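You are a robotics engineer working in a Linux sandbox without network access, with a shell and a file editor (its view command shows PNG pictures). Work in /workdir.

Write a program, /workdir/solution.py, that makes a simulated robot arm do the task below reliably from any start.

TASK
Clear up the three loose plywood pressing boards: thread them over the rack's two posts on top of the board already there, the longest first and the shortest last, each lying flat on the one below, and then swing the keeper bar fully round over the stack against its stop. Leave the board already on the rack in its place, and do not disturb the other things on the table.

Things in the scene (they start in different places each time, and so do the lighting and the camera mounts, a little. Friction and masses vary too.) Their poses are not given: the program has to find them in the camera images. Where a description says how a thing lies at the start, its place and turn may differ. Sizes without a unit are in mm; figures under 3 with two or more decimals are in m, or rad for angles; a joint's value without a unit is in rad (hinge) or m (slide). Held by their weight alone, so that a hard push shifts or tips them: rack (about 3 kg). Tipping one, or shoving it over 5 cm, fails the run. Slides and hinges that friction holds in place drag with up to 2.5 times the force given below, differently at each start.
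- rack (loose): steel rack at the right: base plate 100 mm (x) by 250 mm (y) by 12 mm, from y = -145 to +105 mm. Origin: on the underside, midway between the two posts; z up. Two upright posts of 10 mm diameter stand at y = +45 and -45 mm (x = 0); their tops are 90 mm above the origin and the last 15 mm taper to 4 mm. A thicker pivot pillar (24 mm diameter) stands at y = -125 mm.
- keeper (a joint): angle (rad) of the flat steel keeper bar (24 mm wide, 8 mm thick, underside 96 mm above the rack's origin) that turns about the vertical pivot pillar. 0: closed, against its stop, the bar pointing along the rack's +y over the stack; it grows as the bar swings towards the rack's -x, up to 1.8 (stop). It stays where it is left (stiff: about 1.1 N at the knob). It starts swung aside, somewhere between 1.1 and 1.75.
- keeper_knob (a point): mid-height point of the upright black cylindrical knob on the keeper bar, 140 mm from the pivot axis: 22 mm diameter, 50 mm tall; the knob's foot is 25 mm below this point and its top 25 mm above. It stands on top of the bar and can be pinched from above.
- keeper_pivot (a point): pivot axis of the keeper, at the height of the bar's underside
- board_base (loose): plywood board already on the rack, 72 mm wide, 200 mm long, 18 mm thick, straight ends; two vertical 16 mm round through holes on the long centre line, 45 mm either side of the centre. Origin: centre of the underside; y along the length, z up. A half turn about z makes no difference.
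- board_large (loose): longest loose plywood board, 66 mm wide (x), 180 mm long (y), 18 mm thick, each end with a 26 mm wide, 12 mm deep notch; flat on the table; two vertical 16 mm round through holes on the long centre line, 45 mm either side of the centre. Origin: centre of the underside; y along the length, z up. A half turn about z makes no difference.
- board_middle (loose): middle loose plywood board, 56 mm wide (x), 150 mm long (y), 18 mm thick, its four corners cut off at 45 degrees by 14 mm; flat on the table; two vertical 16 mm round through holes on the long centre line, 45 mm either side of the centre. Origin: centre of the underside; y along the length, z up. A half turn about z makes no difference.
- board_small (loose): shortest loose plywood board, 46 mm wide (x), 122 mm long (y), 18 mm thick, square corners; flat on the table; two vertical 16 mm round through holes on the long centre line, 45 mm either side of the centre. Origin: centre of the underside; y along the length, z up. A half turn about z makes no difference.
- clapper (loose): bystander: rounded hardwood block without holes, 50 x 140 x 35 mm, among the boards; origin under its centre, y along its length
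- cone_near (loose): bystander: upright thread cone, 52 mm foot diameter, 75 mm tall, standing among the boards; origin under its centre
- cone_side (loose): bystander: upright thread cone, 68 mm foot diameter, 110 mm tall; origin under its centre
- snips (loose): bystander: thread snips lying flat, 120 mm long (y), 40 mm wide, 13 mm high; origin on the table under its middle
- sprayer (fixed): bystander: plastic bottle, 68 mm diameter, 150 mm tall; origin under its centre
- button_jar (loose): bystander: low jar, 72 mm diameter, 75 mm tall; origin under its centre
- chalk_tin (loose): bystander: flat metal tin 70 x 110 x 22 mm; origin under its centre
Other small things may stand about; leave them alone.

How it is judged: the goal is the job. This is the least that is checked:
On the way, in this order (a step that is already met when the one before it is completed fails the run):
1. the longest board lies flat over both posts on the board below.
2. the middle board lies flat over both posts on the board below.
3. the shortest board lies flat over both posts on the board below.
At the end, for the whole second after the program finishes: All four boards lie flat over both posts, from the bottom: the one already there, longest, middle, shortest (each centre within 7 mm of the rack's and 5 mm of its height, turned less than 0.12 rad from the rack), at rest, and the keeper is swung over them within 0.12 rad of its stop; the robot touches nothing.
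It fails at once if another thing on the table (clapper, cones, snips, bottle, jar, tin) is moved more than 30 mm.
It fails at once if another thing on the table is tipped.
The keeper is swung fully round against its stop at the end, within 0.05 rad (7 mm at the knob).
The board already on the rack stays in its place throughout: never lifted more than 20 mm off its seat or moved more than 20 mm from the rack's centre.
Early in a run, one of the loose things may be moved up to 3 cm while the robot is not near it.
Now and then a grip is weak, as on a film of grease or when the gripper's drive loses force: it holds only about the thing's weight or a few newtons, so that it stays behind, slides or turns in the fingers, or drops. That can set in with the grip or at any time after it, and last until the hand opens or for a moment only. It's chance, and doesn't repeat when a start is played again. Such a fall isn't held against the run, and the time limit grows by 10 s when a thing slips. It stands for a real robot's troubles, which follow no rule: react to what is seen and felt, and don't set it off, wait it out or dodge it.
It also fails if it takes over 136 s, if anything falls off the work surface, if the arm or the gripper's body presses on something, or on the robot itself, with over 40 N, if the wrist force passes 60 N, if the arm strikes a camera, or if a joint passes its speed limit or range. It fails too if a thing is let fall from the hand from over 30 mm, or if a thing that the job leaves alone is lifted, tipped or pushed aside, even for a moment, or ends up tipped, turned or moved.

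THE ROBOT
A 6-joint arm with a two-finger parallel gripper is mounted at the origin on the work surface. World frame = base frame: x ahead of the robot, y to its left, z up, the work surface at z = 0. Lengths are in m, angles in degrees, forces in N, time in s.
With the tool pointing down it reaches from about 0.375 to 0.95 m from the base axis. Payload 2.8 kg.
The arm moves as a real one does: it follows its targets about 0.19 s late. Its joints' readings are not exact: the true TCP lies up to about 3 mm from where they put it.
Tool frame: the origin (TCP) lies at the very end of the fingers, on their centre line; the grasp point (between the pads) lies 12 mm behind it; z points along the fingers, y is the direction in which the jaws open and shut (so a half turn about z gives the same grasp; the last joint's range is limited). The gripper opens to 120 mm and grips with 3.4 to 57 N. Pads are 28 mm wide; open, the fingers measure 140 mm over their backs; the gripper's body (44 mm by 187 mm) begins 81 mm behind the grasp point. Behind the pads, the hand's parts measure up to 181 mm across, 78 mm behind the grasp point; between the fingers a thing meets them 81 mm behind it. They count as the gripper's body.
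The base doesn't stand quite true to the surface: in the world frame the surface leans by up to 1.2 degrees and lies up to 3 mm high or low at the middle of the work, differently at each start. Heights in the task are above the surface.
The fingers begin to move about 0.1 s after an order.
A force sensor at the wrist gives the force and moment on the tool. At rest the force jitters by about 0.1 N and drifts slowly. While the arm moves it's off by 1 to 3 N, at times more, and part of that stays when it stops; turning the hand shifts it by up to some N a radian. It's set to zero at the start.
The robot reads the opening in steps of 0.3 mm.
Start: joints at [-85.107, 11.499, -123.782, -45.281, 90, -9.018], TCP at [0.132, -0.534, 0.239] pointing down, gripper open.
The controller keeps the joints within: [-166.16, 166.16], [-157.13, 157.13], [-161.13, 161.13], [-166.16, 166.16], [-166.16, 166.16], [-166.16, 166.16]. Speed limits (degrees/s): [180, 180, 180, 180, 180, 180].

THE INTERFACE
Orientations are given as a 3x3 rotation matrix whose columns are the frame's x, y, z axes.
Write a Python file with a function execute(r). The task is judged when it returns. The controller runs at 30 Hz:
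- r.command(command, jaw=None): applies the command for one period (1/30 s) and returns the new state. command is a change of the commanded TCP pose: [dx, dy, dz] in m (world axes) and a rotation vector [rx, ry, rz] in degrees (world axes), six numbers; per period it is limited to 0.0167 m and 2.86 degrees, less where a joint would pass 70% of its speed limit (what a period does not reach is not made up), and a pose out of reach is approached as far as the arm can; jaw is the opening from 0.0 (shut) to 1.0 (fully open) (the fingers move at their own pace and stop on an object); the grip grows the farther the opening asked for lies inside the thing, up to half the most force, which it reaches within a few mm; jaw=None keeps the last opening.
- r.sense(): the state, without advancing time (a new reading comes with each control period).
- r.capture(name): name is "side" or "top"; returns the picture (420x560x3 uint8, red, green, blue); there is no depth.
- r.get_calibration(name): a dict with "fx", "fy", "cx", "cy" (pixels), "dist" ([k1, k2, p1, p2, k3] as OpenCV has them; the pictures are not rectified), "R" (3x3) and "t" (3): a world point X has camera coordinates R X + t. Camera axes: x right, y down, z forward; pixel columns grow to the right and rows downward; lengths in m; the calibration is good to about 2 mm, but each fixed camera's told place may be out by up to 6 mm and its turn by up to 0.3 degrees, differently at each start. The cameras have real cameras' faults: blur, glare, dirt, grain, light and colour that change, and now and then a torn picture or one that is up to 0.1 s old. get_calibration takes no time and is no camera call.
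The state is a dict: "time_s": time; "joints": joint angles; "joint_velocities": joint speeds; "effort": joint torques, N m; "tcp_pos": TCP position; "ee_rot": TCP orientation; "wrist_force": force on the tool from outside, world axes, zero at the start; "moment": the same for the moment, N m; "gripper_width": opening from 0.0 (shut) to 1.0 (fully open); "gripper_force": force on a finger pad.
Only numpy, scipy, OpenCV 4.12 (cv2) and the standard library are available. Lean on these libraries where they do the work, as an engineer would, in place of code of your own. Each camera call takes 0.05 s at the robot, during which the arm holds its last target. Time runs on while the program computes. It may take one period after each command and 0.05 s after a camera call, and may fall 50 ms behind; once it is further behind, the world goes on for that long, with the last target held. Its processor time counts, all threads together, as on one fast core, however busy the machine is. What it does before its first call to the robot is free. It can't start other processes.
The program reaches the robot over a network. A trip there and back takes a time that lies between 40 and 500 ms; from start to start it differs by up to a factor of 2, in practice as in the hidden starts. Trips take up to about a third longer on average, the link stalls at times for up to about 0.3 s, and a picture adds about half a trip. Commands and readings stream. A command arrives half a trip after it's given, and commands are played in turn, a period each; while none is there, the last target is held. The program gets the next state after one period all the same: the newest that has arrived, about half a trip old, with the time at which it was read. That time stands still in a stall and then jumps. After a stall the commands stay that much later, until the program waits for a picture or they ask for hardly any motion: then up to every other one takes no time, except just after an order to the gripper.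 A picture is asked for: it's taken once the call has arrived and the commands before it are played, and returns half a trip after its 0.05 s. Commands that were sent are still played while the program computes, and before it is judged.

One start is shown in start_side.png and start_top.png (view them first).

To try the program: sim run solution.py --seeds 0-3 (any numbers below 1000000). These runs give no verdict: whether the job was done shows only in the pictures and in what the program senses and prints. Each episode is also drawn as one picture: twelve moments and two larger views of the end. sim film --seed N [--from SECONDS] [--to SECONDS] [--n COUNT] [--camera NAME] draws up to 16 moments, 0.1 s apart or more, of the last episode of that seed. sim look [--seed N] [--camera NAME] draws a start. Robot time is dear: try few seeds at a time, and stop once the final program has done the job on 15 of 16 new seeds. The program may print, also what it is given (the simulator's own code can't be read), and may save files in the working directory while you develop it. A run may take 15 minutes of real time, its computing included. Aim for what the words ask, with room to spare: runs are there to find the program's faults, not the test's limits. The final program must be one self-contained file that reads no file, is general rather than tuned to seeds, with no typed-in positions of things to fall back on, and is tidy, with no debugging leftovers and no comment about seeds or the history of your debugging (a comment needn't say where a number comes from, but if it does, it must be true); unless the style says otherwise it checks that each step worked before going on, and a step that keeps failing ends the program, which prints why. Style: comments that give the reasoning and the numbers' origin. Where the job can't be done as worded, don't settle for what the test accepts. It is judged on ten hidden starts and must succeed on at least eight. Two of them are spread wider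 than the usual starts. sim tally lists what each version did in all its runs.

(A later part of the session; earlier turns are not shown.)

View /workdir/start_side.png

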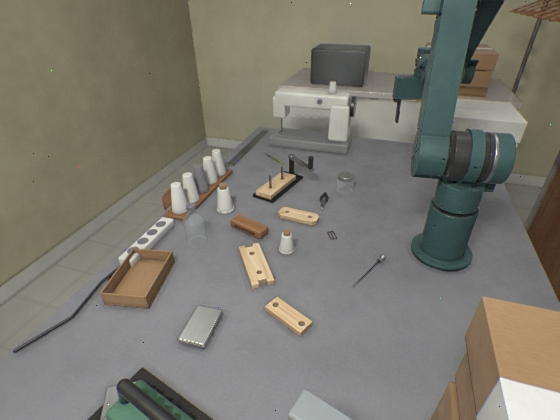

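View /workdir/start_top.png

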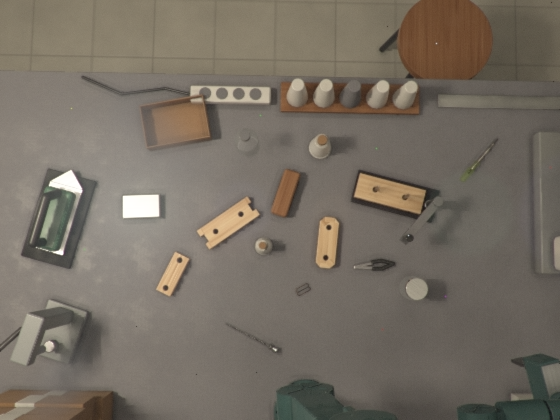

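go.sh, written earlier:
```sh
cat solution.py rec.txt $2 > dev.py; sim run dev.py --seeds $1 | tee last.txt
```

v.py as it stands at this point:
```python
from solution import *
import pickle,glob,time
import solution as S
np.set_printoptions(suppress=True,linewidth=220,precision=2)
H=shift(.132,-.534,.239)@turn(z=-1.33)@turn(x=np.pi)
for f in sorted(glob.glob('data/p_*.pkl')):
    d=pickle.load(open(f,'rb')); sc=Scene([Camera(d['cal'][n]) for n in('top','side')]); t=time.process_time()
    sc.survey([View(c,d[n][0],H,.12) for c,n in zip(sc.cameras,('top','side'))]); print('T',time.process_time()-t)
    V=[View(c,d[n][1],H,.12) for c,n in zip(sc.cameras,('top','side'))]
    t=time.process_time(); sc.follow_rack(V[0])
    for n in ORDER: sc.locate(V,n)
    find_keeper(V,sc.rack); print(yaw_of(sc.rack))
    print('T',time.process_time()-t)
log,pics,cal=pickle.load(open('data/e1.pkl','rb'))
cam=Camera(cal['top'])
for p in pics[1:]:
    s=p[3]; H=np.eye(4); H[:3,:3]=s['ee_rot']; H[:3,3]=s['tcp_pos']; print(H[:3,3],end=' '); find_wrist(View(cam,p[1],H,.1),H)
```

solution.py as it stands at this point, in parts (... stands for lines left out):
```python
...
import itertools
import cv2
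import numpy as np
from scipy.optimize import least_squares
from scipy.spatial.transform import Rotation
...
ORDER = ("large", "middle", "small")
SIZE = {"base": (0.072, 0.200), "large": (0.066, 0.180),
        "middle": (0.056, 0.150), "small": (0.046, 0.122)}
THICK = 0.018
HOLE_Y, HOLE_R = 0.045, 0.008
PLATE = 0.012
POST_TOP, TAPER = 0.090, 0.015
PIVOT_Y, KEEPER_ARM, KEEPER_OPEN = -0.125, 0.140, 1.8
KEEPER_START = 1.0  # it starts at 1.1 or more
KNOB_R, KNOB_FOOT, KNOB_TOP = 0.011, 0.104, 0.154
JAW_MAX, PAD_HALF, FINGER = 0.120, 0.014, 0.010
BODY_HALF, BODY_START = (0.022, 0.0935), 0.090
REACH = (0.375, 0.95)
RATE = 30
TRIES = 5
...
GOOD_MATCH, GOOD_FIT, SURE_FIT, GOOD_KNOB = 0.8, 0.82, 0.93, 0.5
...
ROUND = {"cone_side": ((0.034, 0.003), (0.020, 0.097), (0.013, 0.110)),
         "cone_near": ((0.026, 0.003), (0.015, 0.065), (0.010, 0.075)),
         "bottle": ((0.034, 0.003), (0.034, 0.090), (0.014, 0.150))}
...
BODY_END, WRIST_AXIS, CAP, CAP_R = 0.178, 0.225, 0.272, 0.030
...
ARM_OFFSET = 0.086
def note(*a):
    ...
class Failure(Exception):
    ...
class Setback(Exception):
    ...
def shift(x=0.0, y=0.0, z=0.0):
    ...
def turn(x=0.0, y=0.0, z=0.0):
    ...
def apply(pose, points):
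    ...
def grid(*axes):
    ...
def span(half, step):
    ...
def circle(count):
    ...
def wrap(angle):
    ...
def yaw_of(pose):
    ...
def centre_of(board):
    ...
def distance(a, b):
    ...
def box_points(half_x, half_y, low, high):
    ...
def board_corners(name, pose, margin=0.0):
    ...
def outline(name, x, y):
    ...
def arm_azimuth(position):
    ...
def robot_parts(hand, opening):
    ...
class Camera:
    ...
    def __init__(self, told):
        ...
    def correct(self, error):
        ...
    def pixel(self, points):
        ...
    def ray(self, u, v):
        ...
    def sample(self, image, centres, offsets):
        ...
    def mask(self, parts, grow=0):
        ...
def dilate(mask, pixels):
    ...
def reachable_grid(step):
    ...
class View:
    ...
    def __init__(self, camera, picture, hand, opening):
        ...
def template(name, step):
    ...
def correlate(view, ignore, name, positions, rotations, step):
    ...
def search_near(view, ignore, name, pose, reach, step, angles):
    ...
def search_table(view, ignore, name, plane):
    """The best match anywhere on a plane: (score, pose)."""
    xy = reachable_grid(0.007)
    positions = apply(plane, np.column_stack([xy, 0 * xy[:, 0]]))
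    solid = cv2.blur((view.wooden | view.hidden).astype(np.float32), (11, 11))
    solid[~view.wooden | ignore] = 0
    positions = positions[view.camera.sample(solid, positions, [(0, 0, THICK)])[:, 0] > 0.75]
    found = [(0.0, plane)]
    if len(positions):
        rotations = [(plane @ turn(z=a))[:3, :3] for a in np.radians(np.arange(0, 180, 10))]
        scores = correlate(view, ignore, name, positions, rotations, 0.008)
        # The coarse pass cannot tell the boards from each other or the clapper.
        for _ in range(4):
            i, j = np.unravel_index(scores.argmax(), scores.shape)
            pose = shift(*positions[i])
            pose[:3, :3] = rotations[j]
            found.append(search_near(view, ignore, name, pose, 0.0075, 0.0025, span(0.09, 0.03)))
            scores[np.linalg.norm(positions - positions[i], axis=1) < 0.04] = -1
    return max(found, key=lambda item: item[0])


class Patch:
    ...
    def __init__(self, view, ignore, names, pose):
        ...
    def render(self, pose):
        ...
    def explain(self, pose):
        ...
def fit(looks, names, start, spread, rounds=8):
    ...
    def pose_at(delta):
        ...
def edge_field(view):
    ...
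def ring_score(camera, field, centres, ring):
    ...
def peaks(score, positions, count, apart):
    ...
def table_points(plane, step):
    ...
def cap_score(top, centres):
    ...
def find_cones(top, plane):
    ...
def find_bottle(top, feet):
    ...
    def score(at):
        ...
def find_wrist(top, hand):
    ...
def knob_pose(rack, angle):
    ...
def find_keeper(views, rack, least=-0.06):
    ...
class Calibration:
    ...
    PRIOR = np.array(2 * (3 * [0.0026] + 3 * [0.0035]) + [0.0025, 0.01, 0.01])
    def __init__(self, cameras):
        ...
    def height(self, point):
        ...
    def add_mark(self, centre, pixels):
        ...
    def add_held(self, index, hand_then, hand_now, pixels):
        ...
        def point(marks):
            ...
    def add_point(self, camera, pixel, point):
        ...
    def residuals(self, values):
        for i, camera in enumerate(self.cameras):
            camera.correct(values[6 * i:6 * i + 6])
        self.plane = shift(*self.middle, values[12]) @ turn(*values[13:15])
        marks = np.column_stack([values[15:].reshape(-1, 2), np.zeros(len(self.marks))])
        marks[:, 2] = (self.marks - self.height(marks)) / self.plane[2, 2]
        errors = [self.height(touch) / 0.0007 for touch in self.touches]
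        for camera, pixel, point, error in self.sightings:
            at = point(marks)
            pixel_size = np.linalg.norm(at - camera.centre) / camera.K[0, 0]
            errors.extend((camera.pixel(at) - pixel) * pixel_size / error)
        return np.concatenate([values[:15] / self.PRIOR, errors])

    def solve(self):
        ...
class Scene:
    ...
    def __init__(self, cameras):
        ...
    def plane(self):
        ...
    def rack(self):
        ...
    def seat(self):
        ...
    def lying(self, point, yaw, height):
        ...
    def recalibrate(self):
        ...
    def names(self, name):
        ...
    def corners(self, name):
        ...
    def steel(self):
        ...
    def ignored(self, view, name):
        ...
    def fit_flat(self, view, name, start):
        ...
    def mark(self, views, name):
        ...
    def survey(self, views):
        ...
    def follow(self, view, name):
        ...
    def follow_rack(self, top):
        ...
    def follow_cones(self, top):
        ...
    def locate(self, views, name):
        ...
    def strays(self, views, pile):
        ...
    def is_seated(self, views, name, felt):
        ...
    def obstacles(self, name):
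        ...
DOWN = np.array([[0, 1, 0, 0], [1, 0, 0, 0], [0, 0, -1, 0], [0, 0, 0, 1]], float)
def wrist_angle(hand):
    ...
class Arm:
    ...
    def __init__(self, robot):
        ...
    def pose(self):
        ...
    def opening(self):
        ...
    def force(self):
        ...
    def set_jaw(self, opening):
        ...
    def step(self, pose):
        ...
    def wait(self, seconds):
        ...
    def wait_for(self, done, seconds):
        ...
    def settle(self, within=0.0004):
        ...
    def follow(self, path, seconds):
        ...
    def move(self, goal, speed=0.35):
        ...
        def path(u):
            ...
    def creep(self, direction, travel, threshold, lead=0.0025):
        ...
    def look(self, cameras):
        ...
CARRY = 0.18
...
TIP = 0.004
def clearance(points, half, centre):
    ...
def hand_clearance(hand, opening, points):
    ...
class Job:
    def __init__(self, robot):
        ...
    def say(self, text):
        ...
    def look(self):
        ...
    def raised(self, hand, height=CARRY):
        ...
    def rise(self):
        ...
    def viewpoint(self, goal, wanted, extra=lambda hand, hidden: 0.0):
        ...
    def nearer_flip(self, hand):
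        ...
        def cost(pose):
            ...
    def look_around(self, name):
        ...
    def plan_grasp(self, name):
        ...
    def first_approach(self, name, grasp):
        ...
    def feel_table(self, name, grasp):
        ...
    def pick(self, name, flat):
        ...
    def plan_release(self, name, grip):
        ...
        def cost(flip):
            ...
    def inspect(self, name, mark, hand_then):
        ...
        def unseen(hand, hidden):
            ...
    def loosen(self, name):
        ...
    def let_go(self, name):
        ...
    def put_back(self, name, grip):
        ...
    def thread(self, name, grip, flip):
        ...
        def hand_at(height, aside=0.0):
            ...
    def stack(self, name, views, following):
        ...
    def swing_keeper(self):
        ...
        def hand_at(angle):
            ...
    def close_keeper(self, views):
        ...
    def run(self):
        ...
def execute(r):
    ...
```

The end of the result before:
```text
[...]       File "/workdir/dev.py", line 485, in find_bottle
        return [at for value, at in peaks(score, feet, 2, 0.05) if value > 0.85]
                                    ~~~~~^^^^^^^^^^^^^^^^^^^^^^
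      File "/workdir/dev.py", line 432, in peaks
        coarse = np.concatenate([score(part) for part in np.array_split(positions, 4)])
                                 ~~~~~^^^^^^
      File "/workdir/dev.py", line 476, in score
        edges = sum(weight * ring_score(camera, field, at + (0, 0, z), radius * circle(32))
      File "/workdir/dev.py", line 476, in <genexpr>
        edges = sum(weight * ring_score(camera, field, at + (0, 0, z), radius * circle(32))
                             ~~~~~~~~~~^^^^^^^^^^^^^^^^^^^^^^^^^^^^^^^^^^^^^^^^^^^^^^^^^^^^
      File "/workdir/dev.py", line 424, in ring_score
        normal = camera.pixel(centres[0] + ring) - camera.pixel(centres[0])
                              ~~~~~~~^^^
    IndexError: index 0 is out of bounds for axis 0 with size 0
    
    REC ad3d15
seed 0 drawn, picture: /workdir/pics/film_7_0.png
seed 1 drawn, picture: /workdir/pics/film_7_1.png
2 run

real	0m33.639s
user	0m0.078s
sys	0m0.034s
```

```bash
cd /workdir; python3 - <<'E'
s=open('solution.py').read()
s=s.replace("""        self.plane = shift(*self.middle, values[12]) @ turn(*values[13:15])
""","""        self.plane = (shift(*self.middle, values[12]) @ turn(*values[13:15])
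                      @ shift(*-self.middle))
""")
s=s.replace("""    xy = reachable_grid(0.007)
    positions = apply(plane, np.column_stack([xy, 0 * xy[:, 0]]))
""","""    positions = table_points(plane, 0.007)
""")
open('solution.py','w').write(s)
E
wc -l solution.py; time sh go.sh 0
```

```text
1336 solution.py
seed 0: ran (90.9 s, 1.88 s of it while the program computed)
  peaks (forces smoothed over 0.04 s; joint_speed as a share of its limit): {'wrist_N': 21.55, 'joint_speed': 0.53}
  printed:
    survey base 0.954 0.997
    survey large 0.947 0.98
    survey middle 0.951 0.995
    survey small 0.964 0.997
    mark base 0.997 [0.008 0.01 ]
    mark base 0.996 [-10.313  10.137]
    mark large 0.98 [ 0.004 -0.018]
    mark large 0.995 [-8.032  2.806]
    mark middle 0.995 [-0.024 -0.011]
    mark middle 0.978 [-7.973 -4.289]
    mark small 0.998 [ 0.034 -0.034]
    mark small 0.985 [-6.027 -6.634]
    cal [ 1.446 -1.389 -1.297 -1.542 -1.364 -1.48   1.043  1.406  0.332  1.545  1.356  2.007 -0.254 14.629  6.867] res [-0.1  0.1 -0.  -0.2 -0.1 -0.3  0.4  0.   0.1  0.3 -0.3 -0.1  0.2  0.1 -0.1  0.2]
    knob 1.46 0.771 0.358 1.459 0.044
    resync [-0.56   4.488 -4.534]
    rack 0.996 [0.009 0.062] 0.234
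    locate large 0.98 0.852 [-9.062 -8.996 -7.787 -7.721]
    mark large 0.98 [-0.003  0.011]
    mark large 0.995 [10.055 13.213]
    grasp large body 0.066 fingers 0.045 open 0.09 lean 0.0 along 0.0
    resync [ 0.157 -0.196  0.513]
    wrist [-1.  -2.5  0. ] 8.623 6.258
    cal [ 1.083 -1.109 -2.141 -0.958  0.265 -2.331  0.591  1.568  0.634  2.139  1.838  2.327  0.083 16.774  6.403] res [ 0.6  0.7 -1.   0.7  0.5  0.2 -0.4  0.7  0.6  0.7 -0.8  0.3  0.5  0.4 -0.5  0.5 -4.1 -2.7 14.8 -4.8 -0.3 -0.1]
    hover 0.996 [ 9.624 11.819  0.137]
       8.1 s  setback: the large board has been moved
    rack 0.995 [ 0.073 -0.029] 0.113
    locate large 0.977 0.977 [1.539 1.054 0.958 0.473]
    mark large 0.977 [-0.022  0.028]
    mark large 0.995 [ 0.356 -1.283]
    grasp large body 0.053 fingers 0.057 open 0.09 lean 0.0 along 0.0
    wrist [ 0. -2.  0.] 7.061 5.165
    cal [ 0.786 -1.133 -2.236 -0.934  0.815 -2.366  0.404  1.571  0.537  2.201  2.301  2.104  0.252 17.021  6.291] res [ 0.5  0.8 -0.9  0.5  0.4  0.2 -0.3  0.5  0.5  0.7 -0.9  0.2  0.4  0.4 -0.5  0.4 -4.2 -2.7 14.8 -5.   0.3 -0.1  0.4 -0.1 -0.1  0.7 -0.7 -0. ]
    hover 0.996 [ 0.266 -0.988 -0.018]
    touch 4.146
    cal [ 0.674 -1.146 -2.231 -0.913  0.757 -2.529  1.621  1.9    0.596  2.322  1.667  3.398  3.843 15.01   5.93 ] res [ 0.4  0.5  0.8 -0.9  0.4  0.4  0.2 -0.3  0.5  0.6  0.7 -0.8  0.2  0.5  0.4 -0.5  0.4 -4.2 -2.7 14.8 -5.1  0.4 -0.2  0.4 -0.1 -0.1  0.6 -0.7 -0. ]
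    grip 65.908 28.498 [-0.65  -0.375  0.117]
      20.7 s  holding the large board
    held large 0.95 [ 1.466 -3.188  0.591] [-0.229  0.047 -0.796] at [0.009 0.213] 28.496
    cal [ 1.539  0.114 -1.994 -1.683  0.84  -2.721  1.955  2.305  0.541  3.161  0.867  3.053  3.732 14.319  5.525] res [ 0.4  0.4  0.7 -0.8  0.3  0.3  0.2 -0.3  0.4  0.5  0.6 -0.8  0.2  0.5  0.5 -0.6  0.4 -4.3 -2.7 14.9 -5.1 -0.2  0.3  0.3 -0.5 -0.3  0.5 -1.3  0.4  1.1  0.2  0.1  0.4]
    held2 [ 0.231 -2.499  0.802] [-0.159  0.105 -0.882]
    rack 0.993 [-0.031 -0.042] 0.155
    tips [-0.395 -1.423 -0.834] 28.495
    low [-0.611 -1.437 -0.97 ] 28.494
    seat [ 0.162 -0.014  2.246]
    seated large True [0, 0] [81.371  4.985]
      36.0 s  the large board is on the pile
    rack 0.989 [1.195 0.557] -0.245
    locate middle 0.995 0.977 [ 2.631  2.835 -1.603 -1.399]
    mark middle 0.995 [-0.01   0.007]
    mark middle 0.975 [-0.519 -0.902]
    grasp middle body 0.037 fingers 0.065 open 0.08 lean 0.0 along 0.0
    grip 55.835 28.552 [-0.74  -0.127  0.047]
      41.5 s  holding the middle board
    held middle 0.982 [ 0.704  3.781 -0.387] [-0.06  -0.039 -0.21 ] at [0.047 0.218] 28.457
    cal [ 2.537 -1.271 -2.878 -0.888  0.807 -1.924  2.702  1.325  0.136  1.712  1.121  3.716  3.606 13.55   4.753] res [ 0.4  0.4  0.7 -0.9  0.3  0.3  0.1 -0.3  0.4  0.2  0.4 -0.5 -0.   0.4  0.4 -0.5  0.4 -4.3 -2.7 15.  -5.1 -0.9 -0.2  0.3 -0.4 -0.2  0.5 -2.  -0.1  1.4 -0.4 -0.3  0.4  0.1  0.7 -0.1  0.5  0.9  0.4  0.  -0.4]
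    held2 [ 0.03   2.316 -0.238] [-0.204 -0.085 -0.205]
    rack 0.987 [1.264 0.682] -0.159
    tips [ 0.637 -0.135 -1.016] 28.457
    low [ 0.32  -0.21  -1.295] 28.456
    seat [0.267 0.188 1.597]
    seated middle True [0, 0] [52.389  5.052]
      56.9 s  the middle board is on the pile
    rack 0.983 [0.437 0.922] -0.039
    locate small 0.998 0.99 [ 2.49   2.233 -2.321 -2.579]
    mark small 0.998 [0.001 0.006]
    mark small 0.986 [-0.485 -0.917]
    grasp small body 1.0 fingers 1.0 open 0.07 lean 0.0 along 0.0
    grip 45.761 28.468 [-0.722 -0.259  0.23 ]
      62.4 s  holding the small board
    held small 0.988 [ 0.022  0.835 -0.934] [-0.707  0.014  0.074] at [-0.191  0.2  ] 28.467
    cal [ 2.899 -1.347 -3.562 -0.915  0.961 -1.367  3.245  1.225  0.151  1.268  2.186  3.97   3.457 12.742  3.712] res [ 0.4  0.5  0.9 -1.   0.3  0.3  0.2 -0.3  0.4  0.1  0.3 -0.3 -0.1  0.4  0.3 -0.5  0.4 -4.3 -2.7 15.  -5.2 -1.  -0.2  0.3 -0.4 -0.2  0.5 -2.1 -0.1  1.3 -0.4 -0.3  0.5  0.   0.3  0.   0.3  0.7  0.4 -0.1  0.   0.5  0.5 -0.3  0.6 -0.1 -0.   0.3 -0.9]
    held2 [-0.085  0.726 -2.062] [0.518 0.013 0.057]
    rack 0.987 [0.428 0.535] 0.153
    tips [ 0.561 -0.164 -0.24 ] 28.468
    low [ 0.278 -0.244 -0.059] 28.468
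    seat [-0.16   0.291  0.723]
    seated small True [0, 0] [55.511  5.645]
      77.6 s  the small board is on the pile
    rack 0.968 [-0.309  1.191] -0.317
    knob 1.48 0.747 0.13 1.08 0.679
    keeper [-0.988  0.699 -1.412]
    stop [-0.055  1.063 -0.632]
    rack 0.982 [0.505 0.853] -0.861
    knob 0.005 0.726 0.355 1.397 0.737
      89.3 s  the keeper is against its stop
      89.3 s  done
    REC 655166
seed 0 drawn, picture: /workdir/pics/film_8_0.png
1 run

real	6m5.577s
user	0m0.067s
sys	0m0.031s
```

View /workdir/pics/film_8_0.png

```bash
cd /workdir; cat > lg.py <<'E'
import pickle,sys,numpy as np
np.set_printoptions(suppress=True,linewidth=200)
log,pics,cal=pickle.load(open('data/r_%s.pkl'%sys.argv[1],'rb')); a,b=map(float,sys.argv[2:4]); k=int(sys.argv[4])
for c,j,s in [l for l in log if a<=l[2]['time_s']<=b][::k]:
    print('%.2f'%s['time_s'],(np.array(c[:3])*1e3).round(2),j and round(j*120,1),(s['tcp_pos']*1e3).round(1),s['wrist_force'].round(1),s['moment'].round(2),round(s['gripper_width']*120,1),round(s['gripper_force'],1))
E
python3 lg.py 655166 14 34 5; python3 lg.py 655166 80.5 87 4; awk 'length>100' solution.py | wc -l; grep -c '^$' solution.py; grep -n "^def \|^class " solution.py | head -70; sim tally
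```

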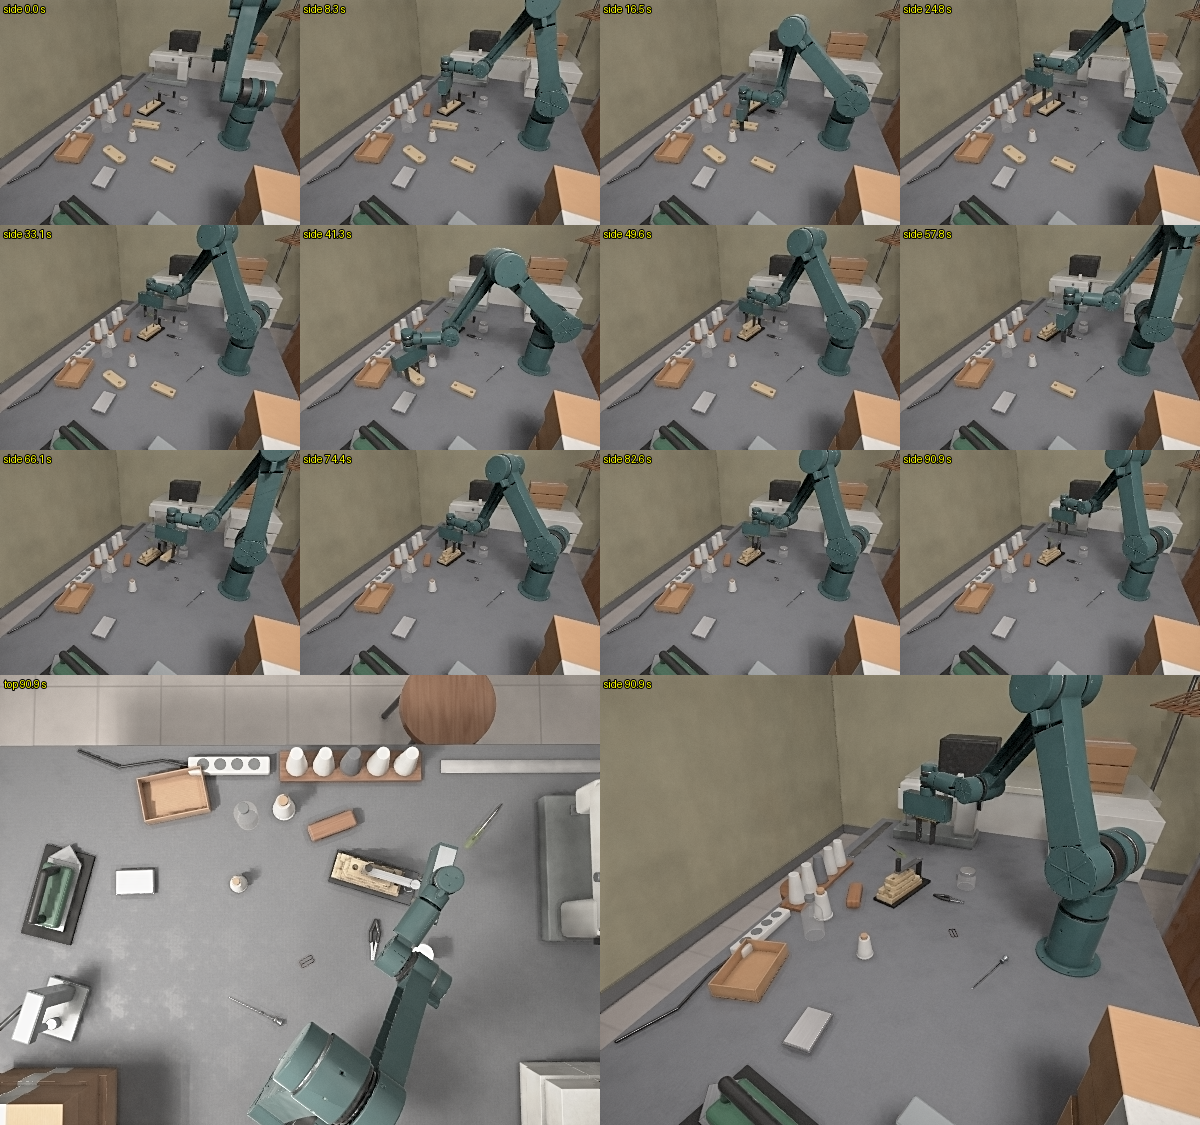

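```text
14.03 [ 0.   -0.   -1.77] 90.0 [565.8  60.7 176.5] [-1.5 -0.9  0.6] [-0.02  0.01  0.01] 90.1 0.0
14.19 [ 0.    0.   -5.55] 90.0 [568.7  61.  171.1] [-0.9 -0.4  0.5] [-0.02 -0.01  0.01] 90.1 0.0
14.35 [ 0.    0.   -6.65] 90.0 [566.9  61.5 161.4] [-0.9 -0.5 -0.4] [-0.02  0.03  0.01] 90.1 0.0
14.53 [ 0.    0.   -6.65] 90.0 [567.5  61.6 156.7] [-0.6 -0.2  1.3] [-0.03  0.01  0.01] 90.1 0.0
14.69 [ 0.   -0.   -6.46] 90.0 [567.4  61.6 139.6] [-0.9 -0.7  0.6] [-0.02  0.02  0.01] 90.1 0.0
14.84 [ 0.    0.   -3.33] 90.0 [567.4  61.6 113.3] [-1.8  0.2 -1. ] [-0.02  0.02  0.01] 90.1 0.0
15.03 [ 0.    0.   -0.19] 90.0 [567.3  61.6  77.1] [-1.4 -1.5 -0.6] [-0.02  0.01  0.01] 90.1 0.0
15.18 [0. 0. 0.] 90.0 [563.3  61.8  43.8] [-0.8  0.9 -0.1] [-0.02  0.02  0.01] 90.1 0.0
15.33 [0. 0. 0.] 90.0 [561.7  61.9  18.4] [-1.7 -0.1 -1.7] [-0.02 -0.    0.01] 90.1 0.0
15.53 [0. 0. 0.] 90.0 [563.5  61.8   6.2] [-1.2 -0.6 -0.2] [-0.02  0.01  0.  ] 90.1 0.0
15.68 [0. 0. 0.] 90.0 [565.6  61.9   5.9] [-0.3 -0.5 -0. ] [-0.02  0.01  0.01] 90.1 0.0
15.83 [0. 0. 0.] 90.0 [566.1  61.8   5.9] [-0.6 -0.2  0.2] [-0.02  0.01  0.01] 90.1 0.0
16.02 [-0.    0.   -0.17] 90.0 [566.1  61.8   5.7] [-0.7 -0.6  0.2] [-0.03  0.01  0.  ] 90.1 0.0
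16.18 [-0.    0.   -0.17] 90.0 [566.1  61.8   5.6] [-0.9 -0.4  0.2] [-0.02  0.02  0.01] 90.1 0.0
16.35 [-0.    0.   -0.17] 90.0 [566.2  61.8   5.6] [-0.8 -0.3  0.2] [-0.02  0.02  0.01] 90.1 0.0
16.52 [-0.    0.   -0.17] 90.0 [566.   61.8   5.1] [-1.  -0.   0.3] [-0.02  0.02  0.01] 90.1 0.0
16.68 [-0.    0.   -0.17] 90.0 [566.2  61.8   4.5] [-1.2 -0.2  0.1] [-0.02  0.01  0.01] 90.1 0.0
16.83 [-0.    0.   -0.13] 90.0 [566.2  61.8   4. ] [-0.8 -0.3  0.1] [-0.02  0.01  0.01] 90.1 0.0
17.02 [-0.    0.   -0.17] 90.0 [566.2  61.8   3. ] [-0.9 -0.6  0.4] [-0.02  0.02  0.01] 90.1 0.0
17.19 [-0.    0.   -0.04] 90.0 [566.2  61.8   2.7] [-3.3  0.   4.3] [-0.08  0.52 -0.1 ] 90.1 2.0
17.35 [0.01 0.01 0.4 ] 90.0 [566.4  61.8   2.6] [-6.9  1.  10.1] [-0.16  1.27 -0.26] 90.1 5.0
17.51 [0.01 0.01 0.4 ] 90.0 [566.5  61.8   2.5] [-10.2   1.7  15.4] [-0.24  1.96 -0.41] 90.1 7.7
17.69 [-0.02 -0.01 -0.02] 90.0 [566.6  61.8   2.4] [-11.9   2.2  18.1] [-0.28  2.32 -0.48] 90.1 9.0
17.86 [-0.05 -0.02 -0.05] 90.0 [566.6  61.8   2.4] [-11.5   2.3  17.6] [-0.27  2.25 -0.46] 90.1 8.8
18.02 [-0.01 -0.   -0.01] 90.0 [566.9  61.9   2.9] [-1.3 -0.3 -0.2] [0.01 0.01 0.02] 90.1 0.0
18.18 [0. 0. 0.] 90.0 [567.3  61.7   4.9] [-1.2 -1.3 -0.3] [-0.04  0.02  0.  ] 90.1 0.0
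18.34 [0. 0. 0.] 90.0 [567.9  61.6   6.5] [-0.9 -0.8  0.3] [-0.04  0.02  0.01] 90.1 0.0
18.52 [0. 0. 0.] 90.0 [568.   61.4   7. ] [-0.7 -0.7  0.2] [-0.03 -0.    0.  ] 90.1 0.0
18.68 [0. 0. 0.] 90.0 [566.6  61.4   6.6] [-1.  -0.5  0.1] [-0.03  0.02  0.01] 90.1 0.0
18.86 [0. 0. 0.] 80.0 [566.2  61.9   6.5] [-0.8 -0.2  0.1] [-0.03  0.02  0.02] 90.1 0.0
19.02 [0. 0. 0.] 70.0 [566.   62.    6.4] [-0.8 -0.7  0. ] [-0.02  0.02  0.01] 90.1 0.0
19.17 [0. 0. 0.] 62.0 [565.9  61.8   6.3] [-0.6 -0.5  0.2] [-0.03  0.01  0.01] 89.2 0.0
19.36 [0. 0. 0.] 62.0 [565.9  61.8   6.4] [-1.  -0.5 -0.2] [-0.02  0.02  0.01] 78.9 0.0
19.52 [0. 0. 0.] 62.0 [565.8  61.7   6.3] [-0.6 -1.   0.1] [-0.07  0.01  0.01] 69.4 0.1
19.66 [0.   0.   0.07] 62.0 [565.8  61.7   6.3] [-0.9 -0.3  0.2] [-0.06  0.02  0.01] 65.9 28.5
19.86 [0.  0.  1.5] 62.0 [565.8  61.8   6.3] [-0.6 -0.5  0.4] [-0.06  0.02  0.01] 65.9 28.5
20.02 [0.   0.   4.81] 62.0 [565.8  61.7   6.4] [-0.8 -0.4  0.3] [-0.07  0.02  0.01] 65.9 28.5
20.18 [0.   0.   7.49] 62.0 [565.8  61.7   6.3] [-0.5 -0.4  0.4] [-0.06  0.03  0.01] 65.9 28.5
20.36 [ 0.    0.   10.04] 62.0 [564.9  61.8   8.7] [-1.5 -0.7 -1.8] [-0.03  0.02  0.  ] 65.9 28.5
20.48 [0.   0.   9.08] 62.0 [564.9  61.8  17.4] [-1.9 -0.7 -1.3] [-0.02  0.01  0.  ] 65.9 28.5
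20.68 [0.   0.   2.24] 62.0 [565.2  61.8  48.4] [ 0.4 -0.9 -3.2] [-0.02  0.01  0.01] 65.9 28.5
20.95 [ 0.29 -0.08 -0.  ] 62.0 [563.7  61.9 117.1] [-2.1 -2.  -0.1] [-0.02 -0.02 -0.  ] 65.9 28.5
21.10 [ 1.28 -0.34 -0.01] 62.0 [562.2  62.  155.9] [ 0.9 -0.5  0.6] [-0.02  0.01  0.  ] 65.9 28.5
21.27 [ 1.75 -0.46 -0.02] 62.0 [561.8  62.  176.7] [-0.9  0.1 -0.1] [-0.01  0.04  0.01] 65.9 28.5
21.43 [ 1.75 -0.46 -0.02] 62.0 [563.6  61.9 179.7] [-1.1 -0.3 -0.8] [-0.01  0.01 -0.  ] 65.9 28.5
21.62 [ 1.75 -0.46 -0.02] 62.0 [568.6  61.6 183.4] [-1.1  0.2 -1.4] [-0.03  0.05  0.01] 65.9 28.5
21.74 [ 1.7  -0.45 -0.02] 62.0 [574.5  61.  185.4] [-0.8 -0.4 -0.9] [-0.05  0.02  0.01] 65.9 28.5
21.95 [ 0.87 -0.23 -0.01] 62.0 [584.6  60.4 185.1] [-0.4  0.3 -0.3] [-0.01  0.03  0.01] 65.9 28.5
22.07 [ 0.05 -0.01 -0.  ] 62.0 [591.   58.8 185. ] [-0.7 -2.   0.1] [-0.03  0.02  0.01] 65.9 28.5
22.27 [0. 0. 0.] 62.0 [600.6  56.2 184.8] [-0.6 -0.9  0.5] [-0.04  0.02  0.01] 65.9 28.5
22.45 [0. 0. 0.] 62.0 [608.2  54.  184.7] [-0.7 -0.4 -1. ] [-0.05 -0.    0.01] 65.9 28.5
23.86 [ 0.14 -0.97 -0.02] 62.0 [613.   49.1 181.9] [-0.7 -1.3 -0.9] [-0.05  0.01  0.01] 65.9 28.5
24.01 [ 0.8  -7.07 -0.16] 62.0 [613.   49.2 181.9] [-1.  -1.3 -0.7] [-0.05  0.01  0.01] 65.9 28.5
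24.06 [  0.38 -11.51  -0.26] 62.0 [613.   49.1 181.9] [-0.7 -1.3 -1. ] [-0.05  0.01  0.01] 65.9 28.5
24.33 [ -0.69 -11.57  -0.26] 62.0 [613.2  47.9 181.9] [-1.1 -1.2 -0.4] [-0.01  0.02  0.01] 65.9 28.5
24.52 [-1.45 -9.61 -0.21] 62.0 [613.9  43.5 181.8] [-0.9 -1.7 -0.6] [-0.06  0.01  0.01] 65.9 28.5
24.68 [-0.62 -3.05 -0.07] 62.0 [615.1  33.9 181.6] [-2.   1.2 -0.7] [0.08 0.03 0.01] 65.9 28.5
24.83 [-0.    0.01 -0.41] 64.5 [618.4  -0.5 180.8] [-0.1  0.6 -2.5] [0.02 0.   0.01] 65.9 28.5
25.02 [-0.02  0.04 -2.99] 64.5 [619.3 -62.5 179.3] [ 0.1 -1.9 -2.7] [-0.04 -0.01  0.02] 65.9 28.5
25.19 [-0.03  0.07 -4.82] 64.5 [ 614.9 -117.7  178.1] [-0.6 -4.1 -0.6] [-0.14  0.    0.01] 65.9 28.5
25.36 [-0.03  0.07 -4.82] 64.5 [ 608.8 -155.5  177.1] [-2.2 -2.7 -0.1] [-0.17  0.02  0.01] 65.9 28.5
25.52 [-0.02  0.04 -2.99] 64.5 [ 606.4 -166.6  176.5] [-0.2 -2.  -1.1] [-0.08  0.01  0.  ] 65.9 28.5
25.68 [-0.    0.01 -0.41] 64.5 [ 606.2 -167.9  171.2] [-1.7 -0.9 -0.9] [-0.02  0.05  0.02] 65.9 28.5
25.84 [0. 0. 0.] 64.5 [ 608.7 -169.5  157. ] [-0.2 -2.2  0.4] [-0.06  0.    0.02] 65.9 28.5
26.02 [0. 0. 0.] 64.5 [ 607.5 -169.   131.6] [-1.4 -2.1 -0.3] [-0.05  0.    0.01] 65.9 28.5
26.16 [0. 0. 0.] 64.5 [ 606.9 -168.8  112.4] [ 0.6 -2.5 -3. ] [-0.05  0.01  0.01] 65.9 28.5
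26.34 [0. 0. 0.] 64.5 [ 605.8 -168.3   98.2] [-0.6 -1.9 -1.4] [-0.04  0.01  0.01] 65.9 28.5
26.52 [0. 0. 0.] 64.5 [ 606.1 -168.5   96.1] [-0.7 -1.  -0.9] [-0.04  0.01  0.01] 65.9 28.5
26.69 [-0.    0.   -0.27] 64.5 [ 605.8 -168.4   95.6] [-0.7 -1.1 -0.9] [-0.06  0.01  0.01] 65.9 28.5
26.83 [-0.    0.   -0.27] 64.5 [ 605.6 -168.3   95.3] [-0.9 -1.3 -0.8] [-0.05  0.01  0.02] 65.9 28.5
26.92 [-0.    0.   -0.27] 64.5 [ 605.6 -168.3   95.2] [-0.6 -1.3 -1. ] [-0.06  0.01  0.01] 65.9 28.5
27.15 [-0.    0.   -0.27] 64.5 [ 605.5 -168.3   94.7] [-0.5 -1.6 -0.8] [-0.05  0.    0.02] 65.9 28.5
27.35 [-0.    0.   -0.14] 64.5 [ 605.4 -168.2   93.7] [-0.5 -1.4 -1.2] [-0.05  0.01  0.01] 65.9 28.5
27.48 [-0.    0.   -0.04] 64.5 [ 605.5 -168.3   93.5] [-0.7 -1.1 -0.6] [-0.05  0.01  0.02] 65.9 28.5
27.69 [-0.    0.   -0.27] 64.5 [ 605.5 -168.3   92. ] [-0.5 -1.3 -1.2] [-0.04  0.01  0.01] 65.9 28.5
27.86 [-0.    0.   -0.23] 64.5 [ 605.5 -168.3   90.9] [-0.7 -1.4 -0.8] [-0.05  0.01  0.01] 65.9 28.5
28.01 [-0.    0.   -0.13] 64.5 [ 605.5 -168.3   90. ] [-0.7 -1.5 -0.9] [-0.05  0.01  0.01] 65.9 28.5
28.18 [-0.    0.01 -0.52] 64.5 [ 605.5 -168.3   89. ] [-0.8 -1.2 -1.1] [-0.04  0.02  0.01] 65.9 28.5
28.35 [-0.01  0.02 -1.64] 64.5 [ 605.  -168.    87.3] [-0.8 -1.1 -1.2] [-0.04  0.01  0.01] 65.9 28.5
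28.42 [-0.01  0.03 -1.96] 64.5 [ 605.  -168.1   86.9] [-1.  -1.3 -0.4] [-0.05  0.    0.01] 65.9 28.5
28.68 [-0.01  0.03 -1.96] 64.5 [ 605.2 -168.2   85. ] [-0.3 -1.2 -0.6] [-0.05 -0.    0.01] 65.9 28.5
28.86 [-0.01  0.03 -1.96] 64.5 [ 605.  -168.1   83.3] [-0.6 -1.  -0.8] [-0.04  0.01  0.01] 65.9 28.5
29.02 [-0.01  0.02 -1.64] 64.5 [ 605.5 -168.3   82.2] [-0.2 -0.4  0.1] [-0.05  0.    0.01] 65.9 28.5
29.19 [-0.    0.01 -0.52] 64.5 [ 605.  -168.1   74.4] [-0.7 -2.2 -0.5] [-0.05  0.01  0.01] 65.9 28.5
29.36 [0. 0. 0.] 64.5 [ 604.3 -167.8   64.5] [-1.  -1.8 -0.3] [-0.04  0.01  0.  ] 65.9 28.5
29.52 [0. 0. 0.] 64.5 [ 603.5 -167.4   54.4] [-1.3  0.4 -1.8] [-0.05  0.    0.02] 65.9 28.5
29.68 [0. 0. 0.] 64.5 [ 603.  -167.2   45.3] [-1.2 -1.  -1.7] [-0.04  0.01  0.01] 65.9 28.5
29.85 [0. 0. 0.] 64.5 [ 604.1 -167.7   38.1] [-0.3 -0.6 -1.7] [-0.04  0.    0.01] 65.9 28.5
30.02 [0. 0. 0.] 64.5 [ 604.6 -167.9   35.5] [-0.7 -1.2 -1.2] [-0.04  0.01  0.01] 65.9 28.5
30.15 [0. 0. 0.] 64.5 [ 605.  -168.    35.3] [-0.8 -1.4 -0.7] [-0.05  0.01  0.01] 65.9 28.5
30.36 [0. 0. 0.] 64.5 [ 605.2 -167.4   35.2] [-0.6 -1.4 -1. ] [-0.05  0.01  0.02] 65.9 28.5
30.52 [-0.    0.   -0.17] 64.5 [ 605.1 -167.3   35.1] [-0.6 -1.3 -0.8] [-0.05  0.    0.02] 65.9 28.5
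30.68 [-0.    0.   -0.17] 64.5 [ 605.1 -167.3   35.1] [-0.5 -1.4 -0.9] [-0.05  0.    0.01] 65.9 28.5
30.86 [-0.    0.   -0.17] 64.5 [ 605.1 -167.3   35. ] [-0.5 -1.3 -0.8] [-0.05 -0.    0.01] 65.9 28.5
31.02 [-0.    0.   -0.12] 64.5 [ 604.9 -167.2   34.6] [-0.6 -1.1 -0.7] [-0.06 -0.01  0.03] 65.9 28.5
31.18 [-0.   0.  -0.1] 64.5 [ 605.2 -167.3   34.3] [-1.1 -0.7  1.2] [-0.1   0.1  -0.03] 65.9 28.5
31.35 [0. 0. 0.] 80.0 [ 605.4 -167.4   33.8] [-4.4  1.5  5.8] [ 0.1   0.82 -0.15] 65.9 28.5
31.52 [0. 0. 0.] 80.0 [ 605.6 -167.5   33.8] [-9.9  3.2 13.3] [ 0.52  1.84 -0.27] 65.9 28.5
31.68 [0. 0. 0.] 80.0 [ 605.8 -167.6   33.7] [-7.8  2.6 12.3] [ 0.44  1.61 -0.22] 65.9 28.5
31.82 [0.   0.   0.21] 80.0 [ 604.9 -167.5   32.5] [-1.6 -1.4 -0.2] [-0.07  0.15  0.02] 76.6 0.0
31.99 [0.   0.   2.17] 80.0 [ 605.4 -167.4   32.8] [-0.8 -1.1 -0.2] [-0.03  0.05  0.02] 80.0 0.0
32.19 [0.   0.   6.16] 80.0 [ 605.1 -167.2   32.5] [-0.6 -1.2  0.3] [-0.04  0.01  0.01] 80.0 0.0
32.33 [0.   0.   9.28] 80.0 [ 605.3 -167.3   33.4] [-0.6 -1.4 -0.2] [-0.04 -0.    0.02] 80.0 0.0
32.48 [0.   0.   8.92] 80.0 [ 605.4 -167.4   34.8] [-0.5 -0.6  0.6] [-0.05  0.01  0.01] 80.0 0.0
32.68 [0.   0.   2.25] 80.0 [ 606.8 -168.1   46.7] [-0.4 -0.8 -0.1] [-0.05  0.    0.01] 80.0 0.0
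32.84 [0.43 1.11 0.02] 80.0 [ 606.7 -168.    71.7] [-0.2 -2.5 -0.6] [-0.05  0.02  0.02] 80.0 0.0
33.02 [1.77 4.95 0.07] 80.0 [ 605.7 -167.6  115. ] [-0.8 -2.3 -0.7] [-0.05 -0.01  0.02] 80.0 0.0
33.19 [2.06 6.89 0.1 ] 80.0 [ 604.5 -166.9  158.2] [ 1.3 -0.7  2.1] [-0.05  0.    0.01] 80.0 0.0
33.35 [1.67 7.04 0.1 ] 80.0 [ 604.2 -166.8  175.2] [ 0.5 -1.9  1.1] [-0.04  0.    0.02] 80.0 0.0
33.49 [1.27 7.16 0.1 ] 80.0 [ 605.2 -162.9  176.8] [-0.8 -0.3  0.5] [-0.1   0.02  0.02] 80.0 0.0
33.68 [0.87 7.26 0.1 ] 80.0 [ 613.2 -140.9  178.8] [ 0.5 -1.8  1.8] [-0.08  0.02  0.02] 80.0 0.0
33.86 [0.46 7.34 0.1 ] 80.0 [ 624.  -107.8  182.3] [ 2.3 -2.   1.2] [-0.04  0.02  0.01] 80.0 0.0
80.52 [1.74 2.75 0.03] 26.0 [ 439.3 -236.   123. ] [-0.8 -0.4  0.4] [-0.01  0.01  0.  ] 40.3 0.0
80.62 [1.99 2.58 0.03] 26.0 [ 439.3 -235.9  122.8] [-0.6 -0.5  0.4] [-0.    0.02  0.01] 34.2 0.0
80.78 [2.22 2.38 0.02] 26.0 [ 439.4 -235.5  122.7] [-0.3  0.6  0.7] [ 0.17 -0.01  0.01] 26.5 0.4
80.92 [2.43 2.17 0.02] 26.0 [ 440.  -233.7  122.5] [-0.7 -0.4  1.2] [-0.03  0.02  0.01] 25.9 0.0
81.05 [2.62 1.93 0.01] 26.0 [ 442.5 -228.2  122.4] [-2.  -2.9 -0.1] [-0.38  0.21  0.01] 25.9 0.9
81.18 [2.79 1.68 0.01] 26.0 [ 447.5 -218.4  122.5] [-0.2 -2.3 -1.3] [-0.43 -0.06  0.03] 25.9 0.8
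81.30 [2.94 1.41 0.01] 26.0 [ 452.4 -208.7  122.6] [-0.7 -1.5  2.1] [-0.47 -0.05  0.02] 25.9 0.8
81.44 [3.05 1.13 0.  ] 26.0 [ 459.3 -197.1  122. ] [-1.3 -2.1 -0.5] [-0.39  0.09  0.01] 25.9 0.9
81.59 [ 3.15  0.84 -0.  ] 26.0 [ 469.2 -186.5  122. ] [-1.4 -2.2  0.2] [-0.28  0.22  0.  ] 25.9 0.9
81.69 [ 3.21  0.55 -0.  ] 26.0 [ 476.4 -180.1  122.1] [-2.2 -0.8  0.8] [-0.23  0.27  0.01] 25.9 0.9
81.85 [ 3.25  0.25 -0.01] 26.0 [ 488.7 -170.9  122.1] [-1.8  0.4  0.6] [-0.12  0.39  0.  ] 25.9 0.9
81.98 [ 3.26 -0.06 -0.01] 26.0 [ 499.8 -164.1  122.1] [-2.8 -0.4  0.5] [-0.09  0.41  0.  ] 25.9 0.9
82.12 [ 3.24 -0.36 -0.02] 26.0 [ 512.4 -158.1  122.1] [-2.9 -1.2  0.9] [-0.03  0.43 -0.  ] 25.9 0.9
82.24 [ 2.66 -0.54 -0.02] 26.0 [ 522.9 -154.1  122. ] [-1.6  1.2  0.6] [-0.04  0.4  -0.  ] 25.9 0.9
82.38 [ 1.2  -0.31 -0.01] 26.0 [ 536.2 -150.4  121.8] [-2.4 -0.3  2.3] [-0.01  0.39 -0.  ] 25.9 0.9
82.53 [ 0.09 -0.03 -0.  ] 26.0 [ 549.8 -148.   121.6] [-3.3 -2.1  1.2] [ 0.    0.38 -0.  ] 25.9 0.9
82.66 [0. 0. 0.] 26.0 [ 562.7 -147.   121.3] [-2.2  0.4  1.6] [0.03 0.37 0.  ] 25.9 0.9
82.79 [0. 0. 0.] 26.0 [ 575.6 -147.2  121.1] [-2.2 -2.2  0.6] [ 0.06  0.38 -0.  ] 25.9 0.9
82.92 [0. 0. 0.] 26.0 [ 588.1 -148.5  120.8] [-1.8 -1.3  1.5] [0.08 0.34 0.01] 25.9 0.9
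83.03 [0. 0. 0.] 26.0 [ 596.2 -149.9  120.6] [-1.2 -0.3  2.6] [ 0.08  0.31 -0.  ] 25.9 0.8
83.19 [0. 0. 0.] 26.0 [ 602.2 -151.2  120.4] [-0.8  0.2  0.4] [0.05 0.29 0.01] 25.9 0.8
83.32 [0. 0. 0.] 26.0 [ 603.9 -151.7  120.6] [-0.8 -0.3 -1.7] [0.03 0.28 0.01] 25.9 0.8
83.46 [0. 0. 0.] 26.0 [ 605.7 -152.1  121.8] [-1.3  0.5 -1.2] [0.12 0.24 0.  ] 25.9 0.8
83.57 [0. 0. 0.] 26.0 [ 606.2 -152.2  122.2] [-1.   0.5 -1.2] [0.13 0.25 0.  ] 25.9 0.8
83.72 [0. 0. 0.] 26.0 [ 606.6 -152.4  122.4] [-1.2  0.7 -1.5] [ 0.13  0.25 -0.  ] 25.9 0.8
83.84 [0. 0. 0.] 26.0 [ 606.8 -152.5  122.5] [-1.   0.6 -1.4] [ 0.14  0.25 -0.  ] 25.9 0.8
83.99 [0. 0. 0.] 26.0 [ 606.8 -152.5  122.6] [-1.1  0.9 -1.4] [ 0.14  0.25 -0.01] 25.9 0.8
84.11 [0. 0. 0.] 26.0 [ 606.9 -152.5  122.6] [-1.3  0.9 -1.6] [ 0.14  0.25 -0.  ] 25.9 0.8
84.25 [ 0.1  -0.03 -0.  ] 26.0 [ 606.9 -152.5  122.6] [-1.2  0.8 -1.5] [ 0.15  0.24 -0.01] 25.9 0.8
84.38 [ 0.1  -0.03 -0.  ] 26.0 [ 606.9 -152.6  122.7] [-1.1  0.8 -1.3] [ 0.14  0.24 -0.  ] 25.9 0.8
84.53 [ 0.1  -0.03 -0.  ] 26.0 [ 606.9 -152.5  122.6] [-1.3  0.9 -1.4] [ 0.14  0.25 -0.  ] 25.9 0.8
84.62 [0. 0. 0.] 26.0 [ 606.9 -152.5  122.6] [-1.2  0.9 -1.3] [ 0.14  0.25 -0.  ] 25.9 0.8
84.75 [0. 0. 0.] 26.0 [ 607.3 -152.6  122.9] [-1.4  0.9 -1.5] [ 0.14  0.26 -0.  ] 25.9 0.8
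84.92 [ 0.1  -0.03 -0.  ] 26.0 [ 608.  -153.   123.4] [-1.2  0.7 -1.1] [0.13 0.26 0.  ] 25.9 0.8
85.04 [ 0.1  -0.03 -0.  ] 26.0 [ 608.3 -153.1  123.6] [-1.   0.4 -1.2] [ 0.13  0.25 -0.  ] 25.9 0.8
85.19 [ 0.1  -0.03 -0.  ] 26.0 [ 608.4 -153.1  123.7] [-1.3  0.6 -1.4] [ 0.13  0.25 -0.  ] 25.9 0.8
85.28 [ 0.04 -0.01 -0.  ] 26.0 [ 608.5 -153.2  123.7] [-1.3  0.4 -1.7] [0.14 0.26 0.  ] 25.9 0.8
85.42 [ 0.1  -0.03 -0.  ] 26.0 [ 608.9 -153.4  124.1] [-1.1  0.8 -1.3] [0.14 0.25 0.  ] 25.9 0.8
85.59 [ 0.1  -0.03 -0.  ] 26.0 [ 609.8 -153.6  124.1] [-1.3  1.   1.1] [ 0.24  0.31 -0.01] 25.9 0.9
85.72 [ 0.1  -0.03 -0.  ] 26.0 [ 609.9 -153.6  124. ] [-4.5  2.4  5.4] [ 0.51  1.03 -0.01] 26.2 2.7
85.86 [0. 0. 0.] 50.0 [ 610.  -153.6  123.9] [-7.8  3.3  8.7] [ 0.77  1.72 -0.  ] 26.2 4.3
85.99 [0. 0. 0.] 50.0 [ 610.3 -153.7  124. ] [-6.8  3.1  8.3] [ 0.72  1.59 -0.  ] 26.2 4.0
86.12 [0. 0. 0.] 50.0 [ 610.6 -153.8  123.9] [-7.8  2.7  8. ] [0.59 1.7  0.01] 26.2 4.2
86.26 [0. 0. 0.] 50.0 [ 610.8 -153.8  123.9] [-7.1  2.5  7.7] [0.54 1.56 0.01] 26.2 3.8
86.39 [0. 0. 0.] 50.0 [ 611.2 -153.8  123.8] [0.7 0.3 0.6] [ 0.02 -0.04  0.  ] 45.8 0.0
86.52 [0.   0.   0.81] 50.0 [ 611.1 -153.9  123.7] [ 0.5 -0.   0.2] [ 0.   -0.04  0.  ] 49.8 0.0
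86.65 [0.  0.  4.4] 50.0 [ 611.  -153.9  123.8] [ 0.1 -0.3  0.2] [-0.01 -0.01  0.  ] 50.1 0.0
86.79 [0.   0.   6.72] 50.0 [ 611.1 -153.9  123.8] [ 0.3 -0.2  0.3] [-0.01 -0.02  0.  ] 50.1 0.0
86.89 [0.   0.   2.21] 50.0 [ 611.1 -154.1  123.8] [-0.   0.   0.3] [-0.01 -0.02  0.  ] 50.1 0.0
18
203
52:def note(*a):
56:class Failure(Exception):
60:class Setback(Exception):
66:def shift(x=0.0, y=0.0, z=0.0):
72:def turn(x=0.0, y=0.0, z=0.0):
78:def apply(pose, points):
82:def grid(*axes):
86:def span(half, step):
92:def circle(count):
97:def wrap(angle):
101:def yaw_of(pose):
105:def centre_of(board):
109:def distance(a, b):
113:def box_points(half_x, half_y, low, high):
117:def board_corners(name, pose, margin=0.0):
122:def outline(name, x, y):
134:def arm_azimuth(position):
140:def robot_parts(hand, opening):
158:class Camera:
196:def dilate(mask, pixels):
201:def reachable_grid(step):
208:class View:
237:def template(name, step):
245:def correlate(view, ignore, name, positions, rotations, step):
265:def search_near(view, ignore, name, pose, reach, step, angles):
276:def search_table(view, ignore, name, plane):
296:class Patch:
361:def fit(looks, names, start, spread, rounds=8):
406:def edge_field(view):
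421:def ring_score(camera, field, centres, ring):
429:def peaks(score, positions, count, apart):
442:def table_points(plane, step):
447:def cap_score(top, centres):
453:def find_cones(top, plane):
468:def find_bottle(top, feet):
487:def find_wrist(top, hand):
503:def knob_pose(rack, angle):
508:def find_keeper(views, rack, least=-0.06):
533:class Calibration:
600:class Scene:
827:def wrist_angle(hand):
832:class Arm:
959:def clearance(points, half, centre):
965:def hand_clearance(hand, opening, points):
974:class Job:
1330:def execute(r):
version 1, probe.py: 4 runs, on seeds 0-3; peak wrist force 0 N, highest fall 0 mm, largest shift of a thing to be left alone 0 mm
version 2, exp1.py: 1 runs, on seeds 0; peak wrist force 42 N, highest fall 0 mm, largest shift of a thing to be left alone 0 mm
version 3, dev.py: 2 runs, on seeds 0-1; peak wrist force 2 N, highest fall 0 mm, largest shift of a thing to be left alone 0 mm
version 4, dev.py: 1 runs, on seeds 0; peak wrist force 22 N, highest fall 0 mm, largest shift of a thing to be left alone 0 mm
The program as it stands hasn't run.
```

```bash
cd /workdir; cat > v.py <<'E'
from solution import *
import pickle,glob,time
import solution as S
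S.note=lambda *a:None
np.set_printoptions(suppress=True,linewidth=220,precision=2)
H=shift(.132,-.534,.239)@turn(z=-1.33)@turn(x=np.pi); O=[]
for f in sorted(glob.glob('data/p_*.pkl')):
    d=pickle.load(open(f,'rb')); sc=Scene([Camera(d['cal'][n]) for n in('top','side')])
    V=[View(c,np.mean(d[n][:3],0).astype(np.uint8),H,.12) for c,n in zip(sc.cameras,('top','side'))]; sc.survey(V)
    o=span(.005,.0002); out=[]
    ac=np.cross(sc.rack[:3,3]-sc.side.centre,(0,0,1)); ac/=np.linalg.norm(ac)
    for y in(.045,-.045):
        P=apply(sc.rack,grid((0,),(y,),np.linspace(.042,.07,8)))
        g=lambda k: sc.side.sample(V[1].grey,o[:,None]*ac+k*ac+P[0],P-P[0]).mean(1)
        out.append(o[(g(.003)+g(-.003)+g(0)).argmin()]*1e3)
    xy=grid(span(.07,.0005),span(.17,.0005)); im=sc.top.sample(V[0].rgb,apply(sc.rack,grid(span(.07,.0005),(0,),(.012,))),grid((0,),span(.17,.0005),(0,))@sc.rack[:3,:3].T)
    im=np.clip(im*1.5,0,255).astype(np.uint8)[...,::-1].copy(); cv2.rectangle(im,(50,40),(550,240),(0,0,255)); 
    for y in(.045,-.045):
        for z,col in((.03,(0,255,0)),(.09,(255,0,0))):
            p=apply(sc.rack,(0,y,z)); r=p-sc.top.centre; p=apply(np.linalg.inv(sc.rack),p+r*(z-.012)/-r[2]); cv2.circle(im,(round(p[1]*2000+340),round(p[0]*2000+140)),16 if z<.05 else 4,col)
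    O.append(im); print('post lateral offset mm',out)
cv2.imwrite('t.png',np.vstack([np.hstack(O[:2]),np.hstack(O[2:])]))
E
OMP_NUM_THREADS=1 python3 v.py
```

View /workdir/t.png

```text
post lateral offset mm [np.float64(-2.0), np.float64(-2.8)]
post lateral offset mm [np.float64(0.6000000000000001), np.float64(0.0)]
post lateral offset mm [np.float64(-0.2), np.float64(-0.2)]
post lateral offset mm [np.float64(0.6000000000000001), np.float64(0.8)]
```

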